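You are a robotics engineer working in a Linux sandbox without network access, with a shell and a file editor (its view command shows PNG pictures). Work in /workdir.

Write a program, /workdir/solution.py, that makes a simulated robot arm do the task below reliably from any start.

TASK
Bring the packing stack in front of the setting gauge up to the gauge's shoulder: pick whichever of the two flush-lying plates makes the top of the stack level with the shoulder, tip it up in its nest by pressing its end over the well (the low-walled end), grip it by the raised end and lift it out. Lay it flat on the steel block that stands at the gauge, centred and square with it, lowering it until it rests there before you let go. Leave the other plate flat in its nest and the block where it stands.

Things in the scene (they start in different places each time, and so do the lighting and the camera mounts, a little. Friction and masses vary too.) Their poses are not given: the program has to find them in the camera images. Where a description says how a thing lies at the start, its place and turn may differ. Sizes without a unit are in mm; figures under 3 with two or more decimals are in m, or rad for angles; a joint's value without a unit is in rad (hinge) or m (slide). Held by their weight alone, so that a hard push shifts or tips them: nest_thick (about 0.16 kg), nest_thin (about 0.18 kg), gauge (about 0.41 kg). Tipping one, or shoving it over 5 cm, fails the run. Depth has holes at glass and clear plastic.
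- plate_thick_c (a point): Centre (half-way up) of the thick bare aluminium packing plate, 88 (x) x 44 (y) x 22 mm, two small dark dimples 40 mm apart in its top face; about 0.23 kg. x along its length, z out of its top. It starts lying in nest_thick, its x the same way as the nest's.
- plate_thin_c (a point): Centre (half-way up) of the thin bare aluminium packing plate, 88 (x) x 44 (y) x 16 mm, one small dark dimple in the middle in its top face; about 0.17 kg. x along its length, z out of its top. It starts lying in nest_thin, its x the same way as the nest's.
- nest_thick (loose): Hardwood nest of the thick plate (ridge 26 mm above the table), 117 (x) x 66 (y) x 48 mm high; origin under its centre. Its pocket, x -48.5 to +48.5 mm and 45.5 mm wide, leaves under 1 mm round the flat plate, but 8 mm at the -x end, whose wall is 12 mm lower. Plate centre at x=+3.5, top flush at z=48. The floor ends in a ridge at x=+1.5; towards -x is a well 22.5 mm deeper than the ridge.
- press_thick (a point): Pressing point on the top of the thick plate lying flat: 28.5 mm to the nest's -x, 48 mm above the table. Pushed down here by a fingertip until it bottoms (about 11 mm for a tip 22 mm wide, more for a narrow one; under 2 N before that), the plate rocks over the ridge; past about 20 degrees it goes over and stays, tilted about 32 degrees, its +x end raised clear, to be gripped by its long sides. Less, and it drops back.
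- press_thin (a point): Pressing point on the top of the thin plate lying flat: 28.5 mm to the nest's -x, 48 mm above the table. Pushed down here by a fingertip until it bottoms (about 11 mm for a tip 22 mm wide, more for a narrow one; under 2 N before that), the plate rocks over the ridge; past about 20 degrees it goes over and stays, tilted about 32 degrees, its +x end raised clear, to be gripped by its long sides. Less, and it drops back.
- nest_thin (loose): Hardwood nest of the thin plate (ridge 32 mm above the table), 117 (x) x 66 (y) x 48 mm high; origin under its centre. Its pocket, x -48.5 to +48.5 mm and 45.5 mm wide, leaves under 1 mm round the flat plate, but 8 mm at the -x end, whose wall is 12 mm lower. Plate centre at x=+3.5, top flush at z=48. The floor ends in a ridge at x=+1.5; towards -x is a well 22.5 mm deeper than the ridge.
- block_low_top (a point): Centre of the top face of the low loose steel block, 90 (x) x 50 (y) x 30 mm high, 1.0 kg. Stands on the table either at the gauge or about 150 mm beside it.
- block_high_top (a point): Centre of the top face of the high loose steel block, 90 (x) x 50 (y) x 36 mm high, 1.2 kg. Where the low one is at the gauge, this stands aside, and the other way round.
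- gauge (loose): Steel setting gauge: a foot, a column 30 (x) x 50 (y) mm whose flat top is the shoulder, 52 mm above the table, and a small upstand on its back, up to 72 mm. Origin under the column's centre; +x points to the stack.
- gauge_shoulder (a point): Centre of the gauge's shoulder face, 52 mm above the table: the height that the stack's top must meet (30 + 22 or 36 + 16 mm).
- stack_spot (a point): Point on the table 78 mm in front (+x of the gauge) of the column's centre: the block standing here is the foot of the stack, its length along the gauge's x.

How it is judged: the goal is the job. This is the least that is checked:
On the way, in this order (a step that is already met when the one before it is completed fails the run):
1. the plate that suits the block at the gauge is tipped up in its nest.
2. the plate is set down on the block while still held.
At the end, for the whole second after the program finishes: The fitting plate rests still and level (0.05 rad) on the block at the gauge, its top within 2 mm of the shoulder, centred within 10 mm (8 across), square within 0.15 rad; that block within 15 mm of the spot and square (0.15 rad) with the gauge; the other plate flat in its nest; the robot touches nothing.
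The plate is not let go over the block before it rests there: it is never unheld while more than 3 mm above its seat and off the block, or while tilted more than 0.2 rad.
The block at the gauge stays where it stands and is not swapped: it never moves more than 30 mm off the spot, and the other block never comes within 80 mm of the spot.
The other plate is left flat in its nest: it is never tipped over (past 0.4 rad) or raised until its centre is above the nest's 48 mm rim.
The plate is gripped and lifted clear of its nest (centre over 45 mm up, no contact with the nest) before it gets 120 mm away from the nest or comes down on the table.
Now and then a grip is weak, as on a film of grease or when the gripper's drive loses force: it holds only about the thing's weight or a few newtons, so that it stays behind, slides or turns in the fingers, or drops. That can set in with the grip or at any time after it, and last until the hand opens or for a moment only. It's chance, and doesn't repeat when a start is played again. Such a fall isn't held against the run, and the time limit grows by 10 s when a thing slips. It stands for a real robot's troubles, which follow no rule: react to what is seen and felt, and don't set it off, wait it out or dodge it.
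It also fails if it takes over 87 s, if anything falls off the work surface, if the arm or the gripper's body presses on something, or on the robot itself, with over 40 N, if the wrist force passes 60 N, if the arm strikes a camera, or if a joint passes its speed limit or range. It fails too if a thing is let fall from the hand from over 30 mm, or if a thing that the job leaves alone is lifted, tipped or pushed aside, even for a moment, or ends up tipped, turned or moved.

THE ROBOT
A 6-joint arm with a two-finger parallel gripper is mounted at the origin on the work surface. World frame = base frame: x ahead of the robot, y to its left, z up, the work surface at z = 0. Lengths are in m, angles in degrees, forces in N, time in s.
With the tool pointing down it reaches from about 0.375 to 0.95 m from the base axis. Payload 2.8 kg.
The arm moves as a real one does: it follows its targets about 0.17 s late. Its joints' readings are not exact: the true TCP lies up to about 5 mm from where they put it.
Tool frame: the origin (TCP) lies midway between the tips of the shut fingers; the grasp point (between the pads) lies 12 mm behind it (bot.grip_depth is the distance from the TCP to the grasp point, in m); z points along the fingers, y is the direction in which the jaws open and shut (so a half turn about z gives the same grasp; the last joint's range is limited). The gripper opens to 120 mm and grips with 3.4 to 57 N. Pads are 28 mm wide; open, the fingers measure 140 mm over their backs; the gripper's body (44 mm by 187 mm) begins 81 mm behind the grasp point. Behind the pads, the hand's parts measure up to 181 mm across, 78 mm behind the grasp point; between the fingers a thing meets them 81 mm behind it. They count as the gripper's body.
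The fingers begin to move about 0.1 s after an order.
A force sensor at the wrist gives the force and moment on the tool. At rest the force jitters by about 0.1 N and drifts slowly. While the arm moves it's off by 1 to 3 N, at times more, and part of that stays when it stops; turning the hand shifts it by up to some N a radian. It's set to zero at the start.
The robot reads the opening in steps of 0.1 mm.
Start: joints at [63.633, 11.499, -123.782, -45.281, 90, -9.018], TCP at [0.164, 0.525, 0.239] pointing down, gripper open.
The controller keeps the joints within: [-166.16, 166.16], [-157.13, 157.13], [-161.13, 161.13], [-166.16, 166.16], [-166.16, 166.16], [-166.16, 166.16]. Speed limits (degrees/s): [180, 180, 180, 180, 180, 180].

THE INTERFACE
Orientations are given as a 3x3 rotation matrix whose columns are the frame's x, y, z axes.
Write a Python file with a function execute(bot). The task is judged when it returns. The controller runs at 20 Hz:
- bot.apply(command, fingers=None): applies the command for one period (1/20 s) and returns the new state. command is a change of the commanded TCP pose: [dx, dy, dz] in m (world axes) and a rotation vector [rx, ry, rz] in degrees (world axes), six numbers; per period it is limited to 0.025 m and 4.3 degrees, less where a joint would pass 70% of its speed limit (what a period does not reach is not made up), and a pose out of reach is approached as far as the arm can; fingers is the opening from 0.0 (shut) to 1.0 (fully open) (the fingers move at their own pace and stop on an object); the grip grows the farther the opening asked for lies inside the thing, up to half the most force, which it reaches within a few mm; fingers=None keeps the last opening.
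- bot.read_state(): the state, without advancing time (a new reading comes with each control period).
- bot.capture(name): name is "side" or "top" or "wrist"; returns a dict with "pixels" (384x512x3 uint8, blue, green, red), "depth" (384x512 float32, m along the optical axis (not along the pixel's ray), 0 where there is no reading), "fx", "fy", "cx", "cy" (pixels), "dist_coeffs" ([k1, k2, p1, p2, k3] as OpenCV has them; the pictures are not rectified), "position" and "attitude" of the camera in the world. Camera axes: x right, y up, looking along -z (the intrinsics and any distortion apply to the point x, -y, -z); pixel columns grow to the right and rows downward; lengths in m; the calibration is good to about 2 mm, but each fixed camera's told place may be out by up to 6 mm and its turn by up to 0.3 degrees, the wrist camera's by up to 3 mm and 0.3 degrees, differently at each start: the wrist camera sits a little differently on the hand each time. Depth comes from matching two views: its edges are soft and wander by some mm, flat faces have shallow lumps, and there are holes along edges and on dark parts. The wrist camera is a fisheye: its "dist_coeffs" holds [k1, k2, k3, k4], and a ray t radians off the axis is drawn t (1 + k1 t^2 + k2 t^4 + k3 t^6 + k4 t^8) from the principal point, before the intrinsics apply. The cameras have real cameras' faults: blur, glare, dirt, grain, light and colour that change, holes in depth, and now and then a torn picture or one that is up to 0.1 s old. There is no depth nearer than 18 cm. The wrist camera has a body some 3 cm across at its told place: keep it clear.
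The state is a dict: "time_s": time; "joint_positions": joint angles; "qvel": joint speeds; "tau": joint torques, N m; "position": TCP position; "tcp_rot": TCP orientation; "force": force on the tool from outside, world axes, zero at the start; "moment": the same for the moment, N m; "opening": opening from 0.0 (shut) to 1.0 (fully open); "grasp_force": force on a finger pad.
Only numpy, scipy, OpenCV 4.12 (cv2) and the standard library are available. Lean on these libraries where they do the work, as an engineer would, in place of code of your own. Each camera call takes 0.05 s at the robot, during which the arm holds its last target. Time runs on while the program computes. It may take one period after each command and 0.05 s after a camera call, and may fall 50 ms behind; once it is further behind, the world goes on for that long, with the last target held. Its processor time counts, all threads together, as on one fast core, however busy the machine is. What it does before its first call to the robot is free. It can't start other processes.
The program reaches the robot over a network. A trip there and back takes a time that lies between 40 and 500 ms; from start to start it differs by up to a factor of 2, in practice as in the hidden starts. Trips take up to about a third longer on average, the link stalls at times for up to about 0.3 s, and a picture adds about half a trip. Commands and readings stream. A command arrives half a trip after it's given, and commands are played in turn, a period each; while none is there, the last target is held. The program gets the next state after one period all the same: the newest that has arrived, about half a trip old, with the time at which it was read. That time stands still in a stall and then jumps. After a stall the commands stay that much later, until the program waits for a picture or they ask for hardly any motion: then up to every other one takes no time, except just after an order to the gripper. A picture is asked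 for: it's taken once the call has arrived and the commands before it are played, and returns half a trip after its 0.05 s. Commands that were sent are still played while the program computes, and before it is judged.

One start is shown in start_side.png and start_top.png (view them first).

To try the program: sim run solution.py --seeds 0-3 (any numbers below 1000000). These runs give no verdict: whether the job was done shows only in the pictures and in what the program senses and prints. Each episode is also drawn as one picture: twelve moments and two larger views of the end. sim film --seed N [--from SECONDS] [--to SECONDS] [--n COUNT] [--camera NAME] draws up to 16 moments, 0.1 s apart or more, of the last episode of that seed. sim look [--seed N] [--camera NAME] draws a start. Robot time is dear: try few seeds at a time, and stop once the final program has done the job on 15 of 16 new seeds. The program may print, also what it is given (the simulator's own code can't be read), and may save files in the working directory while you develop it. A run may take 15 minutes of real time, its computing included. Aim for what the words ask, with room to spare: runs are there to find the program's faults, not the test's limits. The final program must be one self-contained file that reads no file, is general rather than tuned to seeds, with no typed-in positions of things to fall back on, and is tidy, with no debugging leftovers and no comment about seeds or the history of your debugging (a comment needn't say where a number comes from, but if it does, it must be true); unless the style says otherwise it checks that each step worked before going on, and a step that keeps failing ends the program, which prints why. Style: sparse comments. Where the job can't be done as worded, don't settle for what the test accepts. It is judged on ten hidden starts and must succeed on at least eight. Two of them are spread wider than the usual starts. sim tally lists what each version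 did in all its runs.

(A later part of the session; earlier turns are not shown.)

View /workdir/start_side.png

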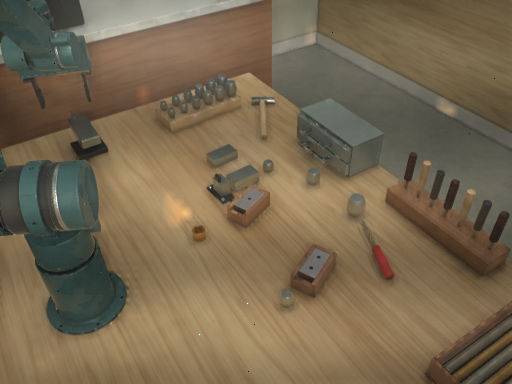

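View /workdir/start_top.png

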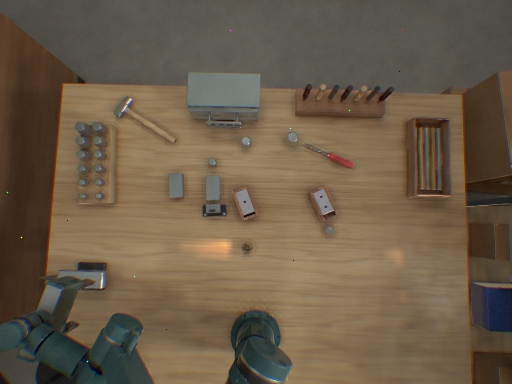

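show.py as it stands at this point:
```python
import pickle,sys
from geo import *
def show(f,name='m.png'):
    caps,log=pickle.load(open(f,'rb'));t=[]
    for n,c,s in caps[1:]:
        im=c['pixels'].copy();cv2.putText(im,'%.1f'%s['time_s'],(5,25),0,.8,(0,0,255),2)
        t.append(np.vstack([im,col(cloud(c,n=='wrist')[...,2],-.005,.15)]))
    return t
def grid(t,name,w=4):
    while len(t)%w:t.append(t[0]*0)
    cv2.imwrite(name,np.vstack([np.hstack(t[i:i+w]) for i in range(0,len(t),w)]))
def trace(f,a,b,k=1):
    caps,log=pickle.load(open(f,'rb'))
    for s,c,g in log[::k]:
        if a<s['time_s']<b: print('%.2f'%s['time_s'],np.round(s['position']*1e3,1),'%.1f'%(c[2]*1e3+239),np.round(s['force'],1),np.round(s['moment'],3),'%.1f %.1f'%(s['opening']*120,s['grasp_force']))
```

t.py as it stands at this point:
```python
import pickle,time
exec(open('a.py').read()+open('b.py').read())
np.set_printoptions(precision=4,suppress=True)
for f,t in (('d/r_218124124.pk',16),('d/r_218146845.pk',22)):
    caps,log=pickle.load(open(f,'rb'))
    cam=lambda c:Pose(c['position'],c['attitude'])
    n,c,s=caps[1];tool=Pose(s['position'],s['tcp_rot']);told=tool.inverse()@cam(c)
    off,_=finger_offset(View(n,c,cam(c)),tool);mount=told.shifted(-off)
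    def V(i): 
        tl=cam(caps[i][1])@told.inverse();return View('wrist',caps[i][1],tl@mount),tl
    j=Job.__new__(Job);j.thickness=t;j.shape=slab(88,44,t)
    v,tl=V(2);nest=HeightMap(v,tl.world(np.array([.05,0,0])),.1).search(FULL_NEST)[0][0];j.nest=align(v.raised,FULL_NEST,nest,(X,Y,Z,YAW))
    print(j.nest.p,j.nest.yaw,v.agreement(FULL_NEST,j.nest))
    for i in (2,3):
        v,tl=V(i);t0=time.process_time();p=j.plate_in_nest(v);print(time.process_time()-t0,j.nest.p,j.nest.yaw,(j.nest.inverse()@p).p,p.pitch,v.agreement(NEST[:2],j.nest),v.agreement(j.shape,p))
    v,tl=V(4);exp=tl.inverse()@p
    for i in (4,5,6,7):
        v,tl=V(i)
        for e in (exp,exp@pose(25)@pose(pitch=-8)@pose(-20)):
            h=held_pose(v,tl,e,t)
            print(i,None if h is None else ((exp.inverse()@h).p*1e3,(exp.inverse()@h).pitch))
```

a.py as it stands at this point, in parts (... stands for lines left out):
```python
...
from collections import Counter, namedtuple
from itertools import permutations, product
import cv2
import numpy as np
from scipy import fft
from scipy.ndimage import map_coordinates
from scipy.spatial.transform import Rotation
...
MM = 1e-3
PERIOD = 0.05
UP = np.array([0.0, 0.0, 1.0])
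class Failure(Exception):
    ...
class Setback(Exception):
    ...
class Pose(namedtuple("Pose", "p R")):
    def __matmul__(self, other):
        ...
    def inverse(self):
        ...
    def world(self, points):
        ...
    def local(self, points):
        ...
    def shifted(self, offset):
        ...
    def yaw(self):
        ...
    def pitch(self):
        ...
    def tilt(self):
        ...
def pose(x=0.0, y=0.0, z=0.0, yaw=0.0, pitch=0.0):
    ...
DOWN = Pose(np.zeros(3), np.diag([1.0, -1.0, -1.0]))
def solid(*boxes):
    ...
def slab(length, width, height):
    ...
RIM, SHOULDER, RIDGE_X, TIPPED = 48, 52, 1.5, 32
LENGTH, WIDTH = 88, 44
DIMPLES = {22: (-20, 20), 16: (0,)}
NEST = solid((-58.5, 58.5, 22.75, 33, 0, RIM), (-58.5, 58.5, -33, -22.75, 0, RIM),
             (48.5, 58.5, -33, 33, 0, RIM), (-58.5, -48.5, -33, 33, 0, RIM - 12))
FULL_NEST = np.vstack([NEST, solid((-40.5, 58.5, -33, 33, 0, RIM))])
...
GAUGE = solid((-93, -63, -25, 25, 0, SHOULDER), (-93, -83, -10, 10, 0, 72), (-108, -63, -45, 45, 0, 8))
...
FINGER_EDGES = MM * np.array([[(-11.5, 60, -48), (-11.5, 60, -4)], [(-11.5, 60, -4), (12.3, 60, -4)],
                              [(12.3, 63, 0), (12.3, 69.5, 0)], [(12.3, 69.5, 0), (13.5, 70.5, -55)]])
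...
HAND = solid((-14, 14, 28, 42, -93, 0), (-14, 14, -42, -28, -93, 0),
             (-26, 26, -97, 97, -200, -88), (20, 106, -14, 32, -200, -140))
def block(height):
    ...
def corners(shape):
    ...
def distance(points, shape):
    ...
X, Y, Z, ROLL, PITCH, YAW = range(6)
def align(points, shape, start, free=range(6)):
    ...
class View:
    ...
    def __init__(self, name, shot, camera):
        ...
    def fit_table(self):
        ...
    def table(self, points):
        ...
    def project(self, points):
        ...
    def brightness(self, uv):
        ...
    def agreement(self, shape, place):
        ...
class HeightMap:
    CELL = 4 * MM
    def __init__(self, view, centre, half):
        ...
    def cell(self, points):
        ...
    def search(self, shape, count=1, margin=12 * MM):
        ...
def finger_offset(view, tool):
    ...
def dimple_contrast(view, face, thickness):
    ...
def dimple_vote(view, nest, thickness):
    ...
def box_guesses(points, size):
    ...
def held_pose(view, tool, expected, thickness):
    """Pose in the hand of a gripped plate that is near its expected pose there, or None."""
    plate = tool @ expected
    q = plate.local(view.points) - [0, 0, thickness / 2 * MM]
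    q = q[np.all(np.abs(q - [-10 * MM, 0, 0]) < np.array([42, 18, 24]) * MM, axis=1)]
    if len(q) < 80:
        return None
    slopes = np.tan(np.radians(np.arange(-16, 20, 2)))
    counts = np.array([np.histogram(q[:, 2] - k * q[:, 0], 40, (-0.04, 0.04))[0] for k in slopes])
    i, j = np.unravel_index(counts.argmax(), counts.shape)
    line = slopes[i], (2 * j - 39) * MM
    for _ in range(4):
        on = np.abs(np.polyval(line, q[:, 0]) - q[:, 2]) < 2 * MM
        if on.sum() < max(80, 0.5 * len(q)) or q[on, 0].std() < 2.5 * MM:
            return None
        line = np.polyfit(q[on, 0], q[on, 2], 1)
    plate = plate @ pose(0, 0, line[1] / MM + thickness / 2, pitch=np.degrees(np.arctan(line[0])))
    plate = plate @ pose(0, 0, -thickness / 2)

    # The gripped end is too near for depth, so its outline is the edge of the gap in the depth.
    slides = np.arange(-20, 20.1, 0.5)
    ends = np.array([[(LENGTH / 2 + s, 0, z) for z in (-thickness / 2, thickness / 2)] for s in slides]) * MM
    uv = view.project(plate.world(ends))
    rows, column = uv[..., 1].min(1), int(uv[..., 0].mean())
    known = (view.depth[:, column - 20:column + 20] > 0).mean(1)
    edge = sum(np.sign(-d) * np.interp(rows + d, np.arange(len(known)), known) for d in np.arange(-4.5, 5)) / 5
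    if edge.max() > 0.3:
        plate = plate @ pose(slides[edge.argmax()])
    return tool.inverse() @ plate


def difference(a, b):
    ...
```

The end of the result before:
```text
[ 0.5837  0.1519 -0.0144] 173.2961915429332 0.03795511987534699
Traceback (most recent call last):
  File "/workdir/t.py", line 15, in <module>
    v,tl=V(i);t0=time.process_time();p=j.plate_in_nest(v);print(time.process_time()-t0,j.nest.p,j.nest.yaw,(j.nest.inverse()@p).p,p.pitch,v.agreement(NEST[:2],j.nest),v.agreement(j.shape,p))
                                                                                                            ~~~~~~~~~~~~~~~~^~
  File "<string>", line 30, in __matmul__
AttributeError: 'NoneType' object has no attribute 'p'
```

```bash
cd /workdir; sed -i 's/v,tl=V(2)/v,tl=V(3)/; s/for i in (2,3)/for i in (3,4)/; s/v,tl=V(4);exp/v,tl=V(5);exp/; s/(4,5,6,7)/(5,6,7,8)/' t.py; python3 t.py
```

```text
[ 0.6462 -0.2351 -0.0022] 29.313046359783478 0.9365029293191349
0.42495590699999974 [ 0.6461 -0.2354 -0.0021] 29.405718586969495 [0.0035 0.     0.04  ] 0.0 1.0 0.9964619513327664
0.41476668000000005 [ 0.6463 -0.2352 -0.0021] 29.536153345742825 [-0.0014  0.      0.0394] 31.702317400818924 0.9608847953329166 0.9928479441393945
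5 (array([0.4782, 0.    , 0.2417]), np.float64(-0.1559495903173445))
5 (array([0.4358, 0.    , 0.2414]), np.float64(-0.16935122937844738))
6 (array([ 0.4392, -0.    ,  0.0334]), np.float64(-0.43550780116660837))
6 (array([ 0.364 , -0.    ,  0.0336]), np.float64(-0.44837641286490637))
7 (array([ 0.4734,  0.    , -0.0718]), np.float64(-0.19056344050124802))
7 (array([ 0.3863,  0.    , -0.072 ]), np.float64(-0.20498364854674953))
8 (array([ 6.9707,  0.    , -0.0965]), np.float64(-0.20979479208585405))
8 (array([ 6.8833,  0.    , -0.0982]), np.float64(-0.2237460698584093))
[ 0.4169 -0.3398 -0.0007] 20.058584101792697 0.892180537234731
0.40759172899999996 [ 0.4166 -0.3401 -0.0005] 20.30244989283106 [0.0035 0.     0.0368] 0.0 1.0 0.9062704557004546
0.4082449930000003 [ 0.4194 -0.3398 -0.0006] 20.3513211467882 [-0.0034 -0.      0.0356] 31.44501088917329 0.9787778189744376 0.9912794599335328
5 (array([-3.0592,  0.    ,  0.2724]), np.float64(-0.30856689136905446))
5 (array([-2.6809, -0.    ,  0.271 ]), np.float64(-0.32019789753845934))
6 None
6 None
7 None
7 None
8 None
8 None
```

```bash
cd /workdir; python3 - <<'E'
s=open('a.py').read()+open('b.py').read()
s=s.replace('''    # The gripped end is too near for depth, so its outline is the edge of the gap in the depth.
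''','''    if tool.p[2] < 0.11:
        return tool.inverse() @ plate

    # The gripped end is too near for depth: against a far background it shows as the edge of the gap.
''')
open('solution.py','w').write(s)
E
rm a.py b.py core.py; cat solution.py rec.py > dev.py; sim run dev.py --seeds 2-7
```

```text
seed 2: ran (32.66 s, 0.48 s of it while the program computed)
  peaks (forces smoothed over 0.04 s; joint_speed as a share of its limit): {'wrist_N': 12.97, 'joint_speed': 0.39}
  printed:
    block 36.0 mm high: taking the 16 mm plate
    plate off its seat by [-0.4  0.2  0.3] mm, turned -1.0, tilted 0.4
    done: the stack is level with the shoulder
    REC /workdir/d/r_218493432.pk t=31.1
seed 3: ran (35.06 s, 0.45 s of it while the program computed)
  peaks (forces smoothed over 0.04 s; joint_speed as a share of its limit): {'wrist_N': 20.39, 'joint_speed': 0.35}
  printed:
    block 36.0 mm high: taking the 16 mm plate
    plate off its seat by [-0.7  0.9  0.3] mm, turned 0.5, tilted 0.3
    done: the stack is level with the shoulder
    REC /workdir/d/r_218502506.pk t=33.5
seed 4: ran (34.79 s, 0.52 s of it while the program computed)
  peaks (forces smoothed over 0.04 s; joint_speed as a share of its limit): {'wrist_N': 17.7, 'joint_speed': 0.45}
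  printed:
    block 30.0 mm high: taking the 22 mm plate
    plate off its seat by [2.7 1.1 0.1] mm, turned -0.7, tilted 0.6
    done: the stack is level with the shoulder
    REC /workdir/d/r_218491604.pk t=33.2
seed 5: ran (31.36 s, 0.48 s of it while the program computed)
  peaks (forces smoothed over 0.04 s; joint_speed as a share of its limit): {'wrist_N': 17.54, 'joint_speed': 0.35}
  printed:
    block 30.0 mm high: taking the 22 mm plate
    plate off its seat by [ 2.1  0.  -0.1] mm, turned 0.7, tilted 0.4
    done: the stack is level with the shoulder
    REC /workdir/d/r_218491927.pk t=29.9
seed 6: ran (34.94 s, 0.47 s of it while the program computed)
  peaks (forces smoothed over 0.04 s; joint_speed as a share of its limit): {'wrist_N': 27.06, 'joint_speed': 0.42}
  printed:
    block 36.0 mm high: taking the 16 mm plate
    plate off its seat by [-1.3  0.1  0.3] mm, turned 0.4, tilted 0.4
    done: the stack is level with the shoulder
    REC /workdir/d/r_218548727.pk t=33.4
seed 7: ran (64.69 s, 0.74 s of it while the program computed)
  peaks (forces smoothed over 0.04 s; joint_speed as a share of its limit): {'wrist_N': 4.26, 'joint_speed': 0.53}
  printed:
    block 35.9 mm high: taking the 16 mm plate
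    plate off its seat by [0. 0. 0.] mm, turned 0.0, tilted 0.0
    50.3 s: plate not seated on the block
    LOOSE [0.48350025 0.30884726 0.02088562] [-0.00440444  0.00456243  0.99997989] 0.012769222
    50.3 s: no room to grip the plate where it lies
    LOOSE [0.48300262 0.30829538 0.02071697] [-0.00309305  0.00685905  0.99997169] 0.010874748
    54.5 s: no room to grip the plate where it lies
    LOOSE [0.48300909 0.30840851 0.02068524] [-0.00345821 -0.00363734  0.99998741] 0.009546757
    58.7 s: no room to grip the plate where it lies
    LOOSE [0.48294918 0.30833486 0.02071905] [-0.00473973  0.0052842   0.99997481] 0.009315491
    62.8 s: no room to grip the plate where it lies
    stopped: no room to grip the plate where it lies (4 times)
    REC /workdir/d/r_218594388.pk t=62.9
seed 2 drawn, picture: /workdir/pics/film_21_2.png
seed 3 drawn, picture: /workdir/pics/film_21_3.png
seed 4 drawn, picture: /workdir/pics/film_21_4.png
seed 5 drawn, picture: /workdir/pics/film_21_5.png
seed 6 drawn, picture: /workdir/pics/film_21_6.png
seed 7 drawn, picture: /workdir/pics/film_21_7.png
6 run
```

View /workdir/pics/film_21_7.png

```bash
cd /workdir; python3 -c "
from show import *
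grid(show('d/r_218594388.pk')[:12],'m.png')
trace('d/r_218594388.pk',14,50,6);print();trace('d/r_218548727.pk',23,32,2)"
```

View /workdir/m.png

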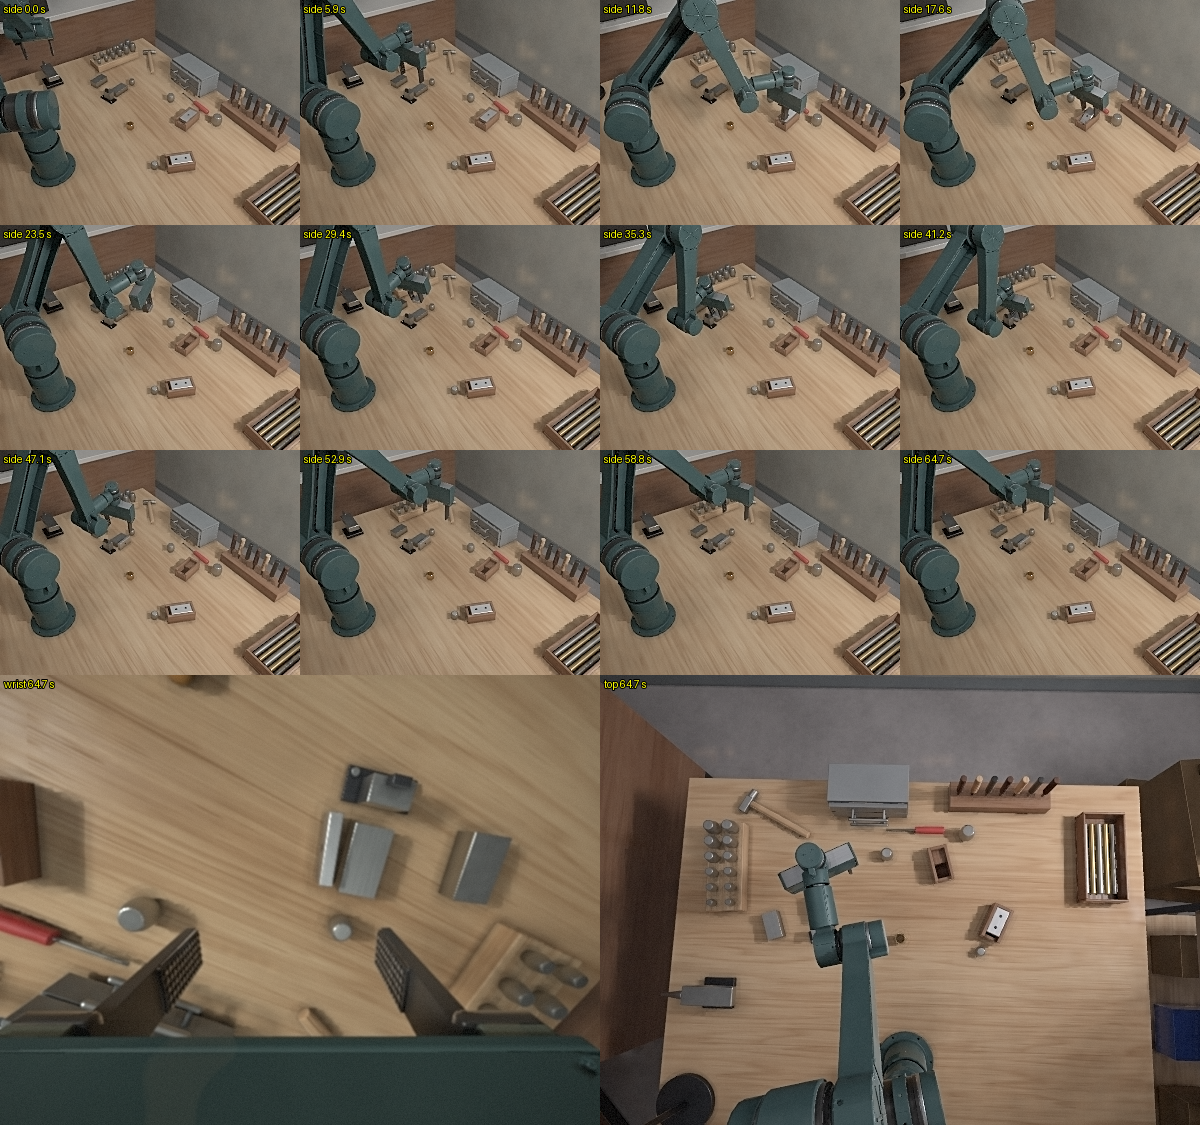

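```text
14.46 [ 599.  -113.1  138.2] 134.8 [-0.  -0.3 -0.1] [-0.005  0.011  0.003] 120.0 0.0
14.83 [ 599.1 -113.1  138.3] 115.7 [-0.1 -0.3 -0.2] [-0.013  0.005  0.009] 120.0 0.0
15.10 [ 599.2 -112.8  138.3] 108.0 [ 0.1 -0.3  0.2] [-0.025  0.014  0.01 ] 117.9 0.0
15.38 [ 621.3 -108.1  130. ] 83.8 [ 0.6 -0.3  1.9] [-0.028  0.071  0.01 ] 63.3 0.0
15.68 [ 652.4 -101.1  111.7] 59.5 [-0.4 -0.1 -0.6] [-0.026  0.166 -0.004] 62.0 0.0
16.02 [661.4 -97.2  98.5] 55.8 [-1.1  0.   1.3] [-0.053  0.183 -0.007] 62.0 0.0
16.32 [662.1 -96.4  77.5] 55.8 [-0.5 -0.2 -0.3] [-0.055  0.194  0.004] 62.0 0.0
16.62 [661.7 -96.2  57.1] 55.8 [-0.1  0.  -0.2] [-0.05   0.196  0.011] 62.0 0.0
16.91 [662.3 -96.2  55.7] 55.8 [-0.1 -0.3  0.2] [-0.04   0.191 -0.004] 62.0 0.0
17.18 [662.2 -96.2  55.5] 53.4 [-0.  -0.2  0.2] [-0.033  0.193 -0.007] 62.0 0.0
17.48 [662.2 -96.2  55.4] 51.8 [-0.1 -0.3  0. ] [-0.068  0.188  0.007] 62.0 0.0
17.83 [661.8 -96.1  53.4] 51.8 [-0.1 -0.2 -0.5] [-0.04   0.196 -0.01 ] 62.0 0.0
18.09 [662.1 -96.2  51.7] 51.8 [-0.2  0.   0.1] [-0.04   0.19   0.003] 62.0 0.0
18.39 [662.1 -96.3  51.3] 51.8 [-0.4 -0.4  0.5] [-0.081  0.227  0.002] 43.6 28.5
18.68 [662.1 -96.3  51.4] 57.8 [-0.3 -0.4  0.4] [-0.102  0.22  -0.006] 43.6 28.5
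19.01 [662.1 -96.3  51.3] 63.8 [-0.3 -0.6  0.4] [-0.101  0.246 -0.008] 43.6 28.5
20.19 [662.2 -96.2  63.3] 64.4 [-0.1  0.  -1.6] [-0.071  0.236  0.001] 43.6 28.5
20.45 [662.1 -96.2  63.3] 91.6 [-0.1 -0.2 -1.7] [-0.055  0.261 -0.001] 43.6 28.5
20.77 [662.1 -96.2  63.3] 130.5 [-0.1 -0.2 -1.6] [-0.058  0.229 -0.003] 43.6 28.5
21.06 [663.  -96.1  75.9] 140.5 [ 0.6 -0.7 -2.5] [-0.057  0.247 -0.004] 43.6 28.5
21.35 [666.9 -94.8 113.3] 140.5 [ 0.1  0.6 -1.6] [-0.069  0.258 -0.   ] 43.6 28.5
21.67 [667.5 -93.5 136.8] 140.5 [ 0.5 -0.2 -1.3] [-0.061  0.226 -0.002] 43.6 28.5
21.87 [668.6 -91.3 139.7] 140.5 [ 0.1 -0.5 -1.5] [-0.082  0.257 -0.008] 43.6 28.5
22.27 [656.1 -65.9 139.8] 140.5 [-0.2 -1.6 -1.8] [-0.102  0.224  0.015] 43.6 28.5
22.52 [645.1 -44.  139.8] 140.5 [ 0.2 -1.5 -0.8] [-0.199  0.232 -0.011] 43.6 28.5
22.82 [625.7  -5.2 140.1] 140.5 [-0.5 -0.2 -0.1] [-0.161  0.236 -0.004] 43.6 28.5
23.14 [598.2  50.  140.4] 140.5 [-0.6 -0.3 -1.2] [-0.157  0.238 -0.016] 43.6 28.5
23.48 [564.  118.4 140.5] 140.5 [ 0.6  0.4 -1.6] [-0.172  0.283 -0.002] 43.6 28.5
23.76 [535.7 176.8 143.6] 140.5 [ 0.6 -0.1 -2.4] [-0.181  0.301 -0.008] 43.6 28.5
24.07 [503.7 241.3 145.4] 140.5 [ 1.5 -1.9 -2.5] [-0.186  0.334 -0.005] 43.6 28.5
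24.37 [472.  297.7 143.7] 140.5 [-0.1 -0.7 -0.3] [-0.171  0.366 -0.019] 43.6 28.5
24.67 [445.  349.2 144.6] 140.5 [-2.6  1.7 -1.1] [0.09  0.486 0.094] 43.6 28.5
24.97 [457.8 332.4 143.8] 140.5 [-0.7  0.5 -2.3] [-0.261  0.433 -0.012] 43.6 28.5
25.27 [468.4 300.7 141.4] 140.5 [-1.  -0.3 -1.3] [-0.264  0.37  -0.006] 43.6 28.5
26.56 [472.3 279.7 140. ] 140.5 [-0.5  0.  -1.7] [-0.265  0.371 -0.009] 43.6 28.5
26.87 [472.3 279.7 140. ] 140.5 [-0.5  0.1 -1.7] [-0.263  0.385 -0.006] 43.6 28.5
27.08 [472.3 279.7 140. ] 140.5 [-0.6  0.  -1.6] [-0.284  0.358 -0.002] 43.6 28.5
27.46 [472.3 279.7 140. ] 140.5 [-0.4  0.1 -1.6] [-0.267  0.375 -0.003] 43.6 28.5
27.77 [472.3 279.7 140. ] 140.5 [-0.5  0.1 -1.7] [-0.28   0.373  0.014] 43.6 28.5
28.00 [472.3 279.7 140. ] 140.5 [-0.6  0.1 -1.6] [-0.264  0.394  0.005] 43.6 28.5
28.34 [472.3 279.7 140. ] 140.5 [-0.5 -0.1 -1.7] [-0.27   0.377  0.004] 43.6 28.5
28.65 [472.3 279.7 140. ] 139.1 [-0.5  0.  -1.6] [-0.274  0.387 -0.   ] 43.6 28.5
28.91 [472.3 279.7 140. ] 133.9 [-0.6  0.1 -1.7] [-0.263  0.384  0.003] 43.6 28.5
29.18 [472.3 279.8 140. ] 125.3 [-0.5 -0.  -1.5] [-0.27   0.382 -0.014] 43.6 28.5
29.52 [472.2 279.7 137.9] 114.0 [-0.2  0.1 -1.4] [-0.27   0.356  0.005] 43.6 28.5
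29.82 [470.8 279.2 132.4] 101.2 [-0.5 -0.1 -1.5] [-0.271  0.379 -0.007] 43.6 28.5
30.13 [469.2 278.2 123. ] 87.8 [-0.9 -0.1 -1.8] [-0.278  0.378 -0.   ] 43.6 28.5
30.47 [466.8 276.9 110.1] 75.1 [-0.6  0.1 -0.9] [-0.27   0.374 -0.003] 43.6 28.5
30.75 [464.1 275.3  97.5] 64.2 [-1.2 -0.  -1.4] [-0.271  0.353 -0.01 ] 43.6 28.5
31.06 [460.3 273.5  83.4] 56.1 [ 0.2 -0.2 -1.5] [-0.272  0.349  0.005] 43.6 28.5
31.35 [458.7 272.2  71.8] 51.5 [-0.6 -0.1 -1.5] [-0.286  0.343  0.001] 43.6 28.5
31.66 [457.3 271.2  61.5] 50.7 [-0.6  0.  -1.3] [-0.266  0.362  0.009] 43.6 28.5
32.77 [456.  270.   50.9] 50.7 [3.1 1.2 1.3] [ 0.083 -0.473 -0.162] 43.6 28.5
33.12 [455.9 270.   50.8] 50.7 [3.3 1.2 1.3] [ 0.102 -0.498 -0.18 ] 43.6 28.5
33.40 [455.9 270.   50.8] 50.7 [3.4 1.3 1.3] [ 0.089 -0.519 -0.169] 43.6 28.5
33.72 [455.9 270.   50.8] 50.7 [3.3 1.3 1.3] [ 0.115 -0.512 -0.168] 43.6 28.5
34.01 [455.9 270.   50.8] 50.7 [3.4 1.2 1.4] [ 0.114 -0.508 -0.152] 43.6 28.5
34.22 [455.9 270.   50.8] 50.7 [3.3 1.2 1.4] [ 0.115 -0.526 -0.166] 43.6 28.5
34.62 [455.9 270.   50.8] 50.7 [3.4 1.2 1.4] [ 0.103 -0.514 -0.158] 43.6 28.5
34.93 [455.9 270.   50.8] 50.7 [3.3 1.2 1.4] [ 0.103 -0.512 -0.165] 43.6 28.5
35.19 [455.9 270.   50.8] 50.7 [3.3 1.2 1.4] [ 0.106 -0.526 -0.157] 43.6 28.5
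35.52 [455.9 270.   50.7] 50.7 [3.4 1.2 1.4] [ 0.104 -0.515 -0.175] 43.6 28.5
35.77 [455.9 270.   50.8] 50.7 [3.3 1.2 1.4] [ 0.108 -0.521 -0.191] 43.6 28.5
35.98 [454.3 269.2  49.1] 50.7 [2.8 0.3 0.2] [-0.131 -0.457 -0.172] 43.6 28.5
36.41 [451.8 267.7  48.1] 50.7 [ 0.8  0.7 -2.6] [-0.219  0.111 -0.065] 43.6 28.5
36.73 [452.7 267.5  49.7] 50.7 [-0.5 -0.  -1.5] [-0.266  0.334 -0.012] 43.6 28.5
36.98 [452.8 267.5  49.9] 50.7 [-0.5 -0.1 -1.5] [-0.281  0.335 -0.002] 43.6 28.5
37.33 [452.8 267.5  49.9] 50.7 [-0.5 -0.1 -1.6] [-0.269  0.336 -0.013] 43.6 28.5
37.61 [452.8 267.5  49.9] 50.7 [-0.5 -0.2 -1.7] [-0.272  0.322 -0.009] 43.6 28.5
37.92 [452.8 267.5  49.9] 50.7 [-0.6 -0.2 -1.6] [-0.269  0.345  0.002] 43.6 28.5
38.23 [452.8 267.5  49.9] 49.5 [-0.5 -0.2 -1.6] [-0.277  0.343  0.004] 43.6 28.5
38.47 [452.8 267.5  49.9] 47.1 [-0.4 -0.2 -1.7] [-0.288  0.329 -0.003] 43.6 28.5
38.83 [452.8 267.5  49.9] 44.7 [-0.5 -0.1 -1.5] [-0.282  0.331 -0.005] 43.6 28.5
39.13 [454.5 268.   50.9] 43.8 [-0.   0.6 -1.1] [-0.249  0.301 -0.008] 43.6 28.5
39.38 [453.6 267.8  46.8] 42.9 [-0.6 -0.1 -1.4] [-0.28   0.35  -0.003] 43.6 28.5
39.71 [453.4 267.7  44.2] 42.0 [-0.7 -0.3 -1.3] [-0.274  0.348 -0.   ] 43.6 28.5
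40.03 [453.4 267.7  43.2] 41.1 [-0.6 -0.2 -1.2] [-0.276  0.35  -0.009] 43.6 28.5
40.32 [453.4 267.7  42.3] 40.2 [-0.5 -0.2 -1.4] [-0.282  0.347 -0.005] 43.6 28.5
40.62 [453.4 267.7  41.4] 39.3 [-0.5 -0.1 -1.5] [-0.266  0.338 -0.012] 43.6 28.5
40.92 [453.4 267.7  40.5] 38.4 [-0.4 -0.2 -1.7] [-0.275  0.35   0.024] 43.6 28.5
41.20 [453.4 267.7  39.6] 38.2 [-0.4 -0.3 -1.5] [-0.286  0.336 -0.003] 43.6 28.5
42.48 [453.5 267.7  38.1] 38.2 [-2.1 -1.4  2.1] [-0.267  0.414  0.002] 43.6 28.8
42.79 [453.5 267.7  38.1] 38.2 [-2.3 -1.4  2.5] [-0.27   0.442  0.006] 43.6 28.8
43.08 [453.5 267.7  38.1] 38.2 [-2.3 -1.2  2.4] [-0.281  0.434  0.004] 43.6 28.7
43.36 [453.5 267.7  38.1] 38.2 [-2.3 -1.3  2.3] [-0.254  0.426  0.001] 43.6 28.7
43.67 [453.5 267.8  38.1] 38.2 [-2.4 -1.3  2.3] [-0.272  0.431 -0.006] 43.6 28.7
43.99 [453.5 267.8  38.1] 38.2 [-2.3 -1.3  2.4] [-0.277  0.42   0.007] 43.6 28.7
44.27 [453.5 267.8  38.1] 38.2 [-2.3 -1.4  2.3] [-0.271  0.419  0.018] 43.6 28.7
44.60 [453.5 267.8  38.1] 38.2 [-2.3 -1.4  2.4] [-0.279  0.426  0.012] 43.6 28.7
44.90 [453.5 267.8  38.1] 38.2 [-2.3 -1.3  2.4] [-0.269  0.422  0.012] 43.6 28.7
45.12 [453.7 267.6  38. ] 38.2 [ 0.6 -0.7 -0. ] [-0.271  0.015 -0.081] 45.7 0.6
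45.48 [454.6 267.7  38.4] 64.9 [ 2.  -0.8  0.5] [-0.241 -0.233 -0.169] 62.0 1.1
45.74 [454.6 267.7  38.4] 108.9 [ 2.  -0.6  0.4] [-0.228 -0.241 -0.181] 62.0 1.1
45.97 [454.5 267.7  38.6] 113.8 [ 1.2 -0.6 -0.6] [-0.278 -0.071 -0.12 ] 62.0 0.6
46.37 [454.  267.9  71.8] 125.1 [-0.6 -0.4  0.6] [-0.163  0.218 -0.005] 62.0 0.0
46.63 [454.7 268.2 106.7] 135.6 [-0.2 -0.   0.1] [-0.164  0.215  0.01 ] 63.1 0.0
46.98 [464.9 270.5 110.7] 138.0 [-1.5 -1.3 -0.8] [-0.162  0.194  0.001] 119.6 0.0
48.19 [531.6 303.5 137.3] 138.0 [-0.7  0.1  0. ] [-0.076 -0.01   0.001] 120.0 0.0
48.38 [531.9 303.8 137.5] 138.0 [-0.5 -0.1 -0.1] [-0.095 -0.019 -0.006] 120.0 0.0
48.79 [532.  304.  137.7] 138.0 [-0.4 -0.1 -0. ] [-0.091 -0.039 -0.007] 120.0 0.0
48.99 [532.1 304.  137.7] 138.0 [-0.4 -0.1 -0. ] [-0.09  -0.026 -0.005] 120.0 0.0
49.33 [532.1 304.  137.7] 138.0 [-0.4 -0.1 -0.1] [-0.086 -0.022 -0.011] 120.0 0.0
49.72 [532.1 304.1 137.7] 138.0 [-0.2 -0.   0. ] [-0.091 -0.029 -0.004] 120.0 0.0
49.99 [532.1 304.  137.7] 138.0 [-0.3 -0.1 -0. ] [-0.094 -0.037 -0.01 ] 120.0 0.0

23.07 [523.7  33.8 141.4] 140.5 [ 0.3 -0.8 -0.6] [-0.011 -0.169  0.014] 43.6 28.5
23.19 [514.   66.1 139.5] 140.5 [-0.3 -1.5 -2.8] [ 0.031 -0.147  0.001] 43.6 28.5
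23.29 [508.8  92.7 140. ] 140.5 [ 0.4  0.3 -2.3] [ 0.025 -0.223  0.014] 43.6 28.5
23.38 [503.5 116.1 139.8] 140.5 [-0.8  0.4 -1.5] [ 0.013 -0.223  0.007] 43.6 28.5
23.49 [498.1 142.4 141. ] 140.5 [-0.5  0.1 -0.7] [ 0.017 -0.233 -0.003] 43.6 28.5
23.59 [494.  165.3 143.1] 140.5 [ 0.1 -0.2 -0.4] [ 0.017 -0.256  0.002] 43.6 28.5
23.68 [490.7 183.2 144.2] 140.5 [ 0.3 -0.7 -0.6] [ 0.025 -0.275 -0.006] 43.6 28.5
23.79 [485.4 205.9 144. ] 140.5 [-0.1  0.7 -1. ] [ 0.011 -0.291  0.004] 43.6 28.5
23.88 [481.8 222.1 143.9] 140.5 [-0.6  0.5 -0.6] [-0.002 -0.315  0.017] 43.6 28.5
23.98 [478.7 237.9 142.8] 140.5 [ 1.   0.5 -1.9] [ 0.011 -0.335 -0.006] 43.6 28.5
24.07 [476.1 250.4 141.6] 140.5 [ 0.6  0.3 -1.5] [ 0.022 -0.358  0.011] 43.6 28.5
24.18 [473.7 261.8 140.7] 140.5 [-0.  -0.2 -1.2] [ 0.022 -0.365  0.001] 43.6 28.5
24.85 [469.  283.9 140. ] 140.2 [-0.  -0.3 -1.6] [-0.015 -0.4    0.028] 43.6 28.5
25.02 [469. 284. 140.] 138.0 [ 0.  -0.4 -1.4] [-0.018 -0.39   0.024] 43.6 28.5
25.10 [468.9 284.  140. ] 133.7 [ 0.2 -0.3 -1.4] [-0.003 -0.401  0.012] 43.6 28.5
25.20 [468.9 284.1 140. ] 127.6 [ 0.1 -0.2 -1.4] [-0.025 -0.398  0.016] 43.6 28.5
25.28 [468.9 284.1 140. ] 119.9 [ 0.  -0.4 -1.4] [-0.01  -0.386  0.019] 43.6 28.5
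25.39 [468.9 284.1 139.9] 111.0 [ 0.1 -0.4 -1.3] [-0.014 -0.386  0.007] 43.6 28.5
25.49 [468.7 284.1 139.1] 101.3 [ 0.2 -0.5 -1. ] [-0.007 -0.388  0.021] 43.6 28.5
25.58 [467.8 283.9 136.5] 91.5 [-0.2 -0.6 -1.3] [-0.018 -0.389  0.009] 43.6 28.5
25.67 [467.3 283.9 132.8] 81.8 [-0.1 -0.6 -1.8] [-0.014 -0.378  0.003] 43.6 28.5
25.73 [468.2 284.3 129.7] 72.9 [-0.1  0.1 -1.2] [-0.007 -0.404  0.007] 43.6 28.5
25.82 [468.5 284.8 124.3] 65.2 [ 0.6 -0.  -0.6] [ 0.007 -0.394  0.007] 43.6 28.5
25.92 [468.6 285.1 116.7] 59.1 [ 0.5 -0.6 -1.2] [-0.002 -0.401 -0.001] 43.6 28.5
26.12 [468.  285.8  98.9] 54.8 [ 0.3 -0.5 -1.3] [-0.006 -0.417 -0.003] 43.6 28.5
26.19 [467.3 285.8  91.5] 52.6 [ 0.3 -0.4 -1.4] [ 0.018 -0.414 -0.001] 43.6 28.5
26.32 [466.3 284.6  79.1] 52.3 [-0.4  0.4 -2.4] [-0.029 -0.436 -0.001] 43.6 28.5
26.41 [466.5 284.2  71.4] 52.3 [-0.1  0.4 -2. ] [-0.013 -0.44   0.014] 43.6 28.5
26.50 [467.6 284.3  65.4] 52.3 [-0.1  0.1 -1.7] [ 0.003 -0.462  0.012] 43.6 28.5
26.57 [467.7 284.1  60.8] 52.3 [ 0.2 -0.3 -1.5] [-0.019 -0.454  0.004] 43.6 28.5
27.38 [468.1 284.1  51.9] 52.3 [-0.2 -0.2 -1.2] [-0.009 -0.438 -0.006] 43.6 28.5
27.51 [468.1 284.1  51.9] 52.3 [-0.1 -0.1 -1.3] [-0.009 -0.442  0.007] 43.6 28.5
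27.61 [468.1 284.1  51.8] 52.3 [ 0.1 -0.1 -1.2] [-0.015 -0.438  0.008] 43.6 28.5
27.71 [468.1 284.1  51.8] 51.5 [-0.  -0.2 -1.2] [-0.026 -0.453 -0.007] 43.6 28.5
27.80 [468.1 284.1  51.8] 50.7 [ 0.  -0.1 -1.1] [-0.01  -0.442 -0.008] 43.6 28.5
27.90 [469.2 284.6  52.2] 49.9 [-0.1 -0.4 -1.3] [ 0.003 -0.451  0.004] 43.6 28.5
28.00 [470.1 284.8  52.6] 49.1 [ 0.1 -0.3 -1.3] [-0.019 -0.476  0.008] 43.6 28.5
28.11 [469.2 284.4  52.2] 48.3 [-0.3  0.1 -1.5] [-0.02  -0.447  0.003] 43.6 28.5
28.20 [468.9 284.3  51.8] 47.5 [ 0.2 -0.4 -1.2] [-0.035 -0.469  0.018] 43.6 28.5
28.30 [468.4 284.3  51.1] 46.7 [ 0.3 -0.1 -1.1] [-0.005 -0.443 -0.005] 43.6 28.5
28.42 [467.9 284.2  50. ] 46.1 [ 0.2  0.1 -1.2] [ 0.01  -0.464  0.005] 43.6 28.5
28.49 [467.6 284.   49.3] 45.8 [ 0.2  0.1 -1.4] [-0.02  -0.475  0.002] 43.6 28.5
28.57 [467.2 283.9  48.5] 45.5 [ 0.  -0.2 -1.5] [-0.005 -0.457  0.001] 43.6 28.5
28.70 [466.6 283.7  47.3] 45.2 [-0.3 -0.3 -2.1] [-0.018 -0.453  0.019] 43.6 28.5
28.78 [467.3 283.9  46.9] 44.9 [ 0.3  0.  -1.7] [-0.003 -0.478  0.011] 43.6 28.5
28.84 [467.6 284.   46.6] 44.6 [ 0.3 -0.2 -1.4] [ 0.004 -0.482  0.015] 43.6 28.5
28.99 [468.  284.1  46. ] 44.3 [-0.3 -0.3 -1.5] [-0.001 -0.492  0.003] 43.6 28.5
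29.08 [468.  284.2  45.7] 44.0 [-0.5 -0.5 -1.2] [-0.042 -0.35   0.035] 43.6 28.5
29.16 [468.1 284.2  45.5] 43.7 [-0.6 -0.6 -0.9] [-0.085 -0.255  0.049] 43.6 28.5
29.30 [468.1 284.2  45.1] 43.4 [-1.1 -0.9  0.1] [-0.136 -0.069  0.077] 43.6 28.5
29.40 [468.2 284.2  44.9] 43.1 [-2.  -1.3  2.2] [-0.291  0.324  0.098] 43.6 28.5
29.50 [468.2 284.2  44.8] 45.2 [-4.5 -2.6  7.6] [-0.587  1.22   0.214] 43.6 28.5
29.52 [468.2 284.2  44.8] 45.2 [-5.  -2.9  8.7] [-0.646  1.404  0.212] 43.6 28.5
29.60 [468.2 284.2  44.8] 45.2 [-6.2 -3.6 11.4] [-0.781  1.858  0.266] 43.6 28.5
29.81 [468.2 284.2  44.8] 45.2 [-9.8 -5.5 18.8] [-1.185  3.097  0.414] 43.6 28.5
30.56 [468.3 284.2  44.7] 45.2 [-12.   -6.8  23.5] [-1.424  3.869  0.506] 43.6 28.5
30.67 [468.3 284.2  44.8] 45.2 [-12.1  -6.7  23.5] [-1.431  3.866  0.502] 43.6 28.5
30.72 [468.2 284.2  44.7] 45.2 [-12.   -6.8  23.4] [-1.438  3.883  0.503] 43.6 28.5
30.79 [468.3 284.2  44.8] 45.2 [-12.1  -6.6  23.5] [-1.429  3.881  0.501] 43.6 28.5
30.93 [468.3 284.2  44.8] 45.2 [-12.   -6.7  23.5] [-1.424  3.861  0.502] 43.6 28.5
31.07 [467.8 283.9  43.8] 45.2 [-1.7 -1.8 -0.1] [-0.151 -0.178  0.055] 57.6 0.0
31.16 [468.8 284.3  44.4] 46.3 [ 0.1 -1.   0.2] [-0.064 -0.248  0.026] 61.4 0.0
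31.26 [468.4 284.5  44.1] 54.8 [-0.8 -0.1 -0.3] [-0.034 -0.254 -0.001] 62.0 0.0
31.31 [469.1 284.6  44.4] 69.4 [0.5 0.1 0.6] [ 0.009 -0.342  0.005] 62.0 0.0
31.40 [468.4 284.5  44. ] 86.3 [-0.3  0.2 -0.3] [ 0.001 -0.281 -0.004] 62.0 0.0
31.57 [468.4 284.4  44. ] 100.9 [-0.7 -0.4 -0.3] [-0.004 -0.293  0.003] 62.0 0.0
31.65 [468.8 284.5  44.3] 109.4 [-0.1 -0.1  0.2] [ 0.015 -0.295  0.009] 62.0 0.0
31.75 [467.1 283.8  45.6] 110.9 [-1.  -0.6 -0.9] [-0.026 -0.308  0.015] 62.0 0.0
31.83 [467.  283.9  52.9] 113.6 [ 0.  -0.5 -0.6] [ 0.011 -0.328  0.006] 62.0 0.0
31.97 [467.  283.9  71.5] 118.5 [-1.  -0.2 -0.2] [ 0.002 -0.296  0.016] 62.0 0.0
```

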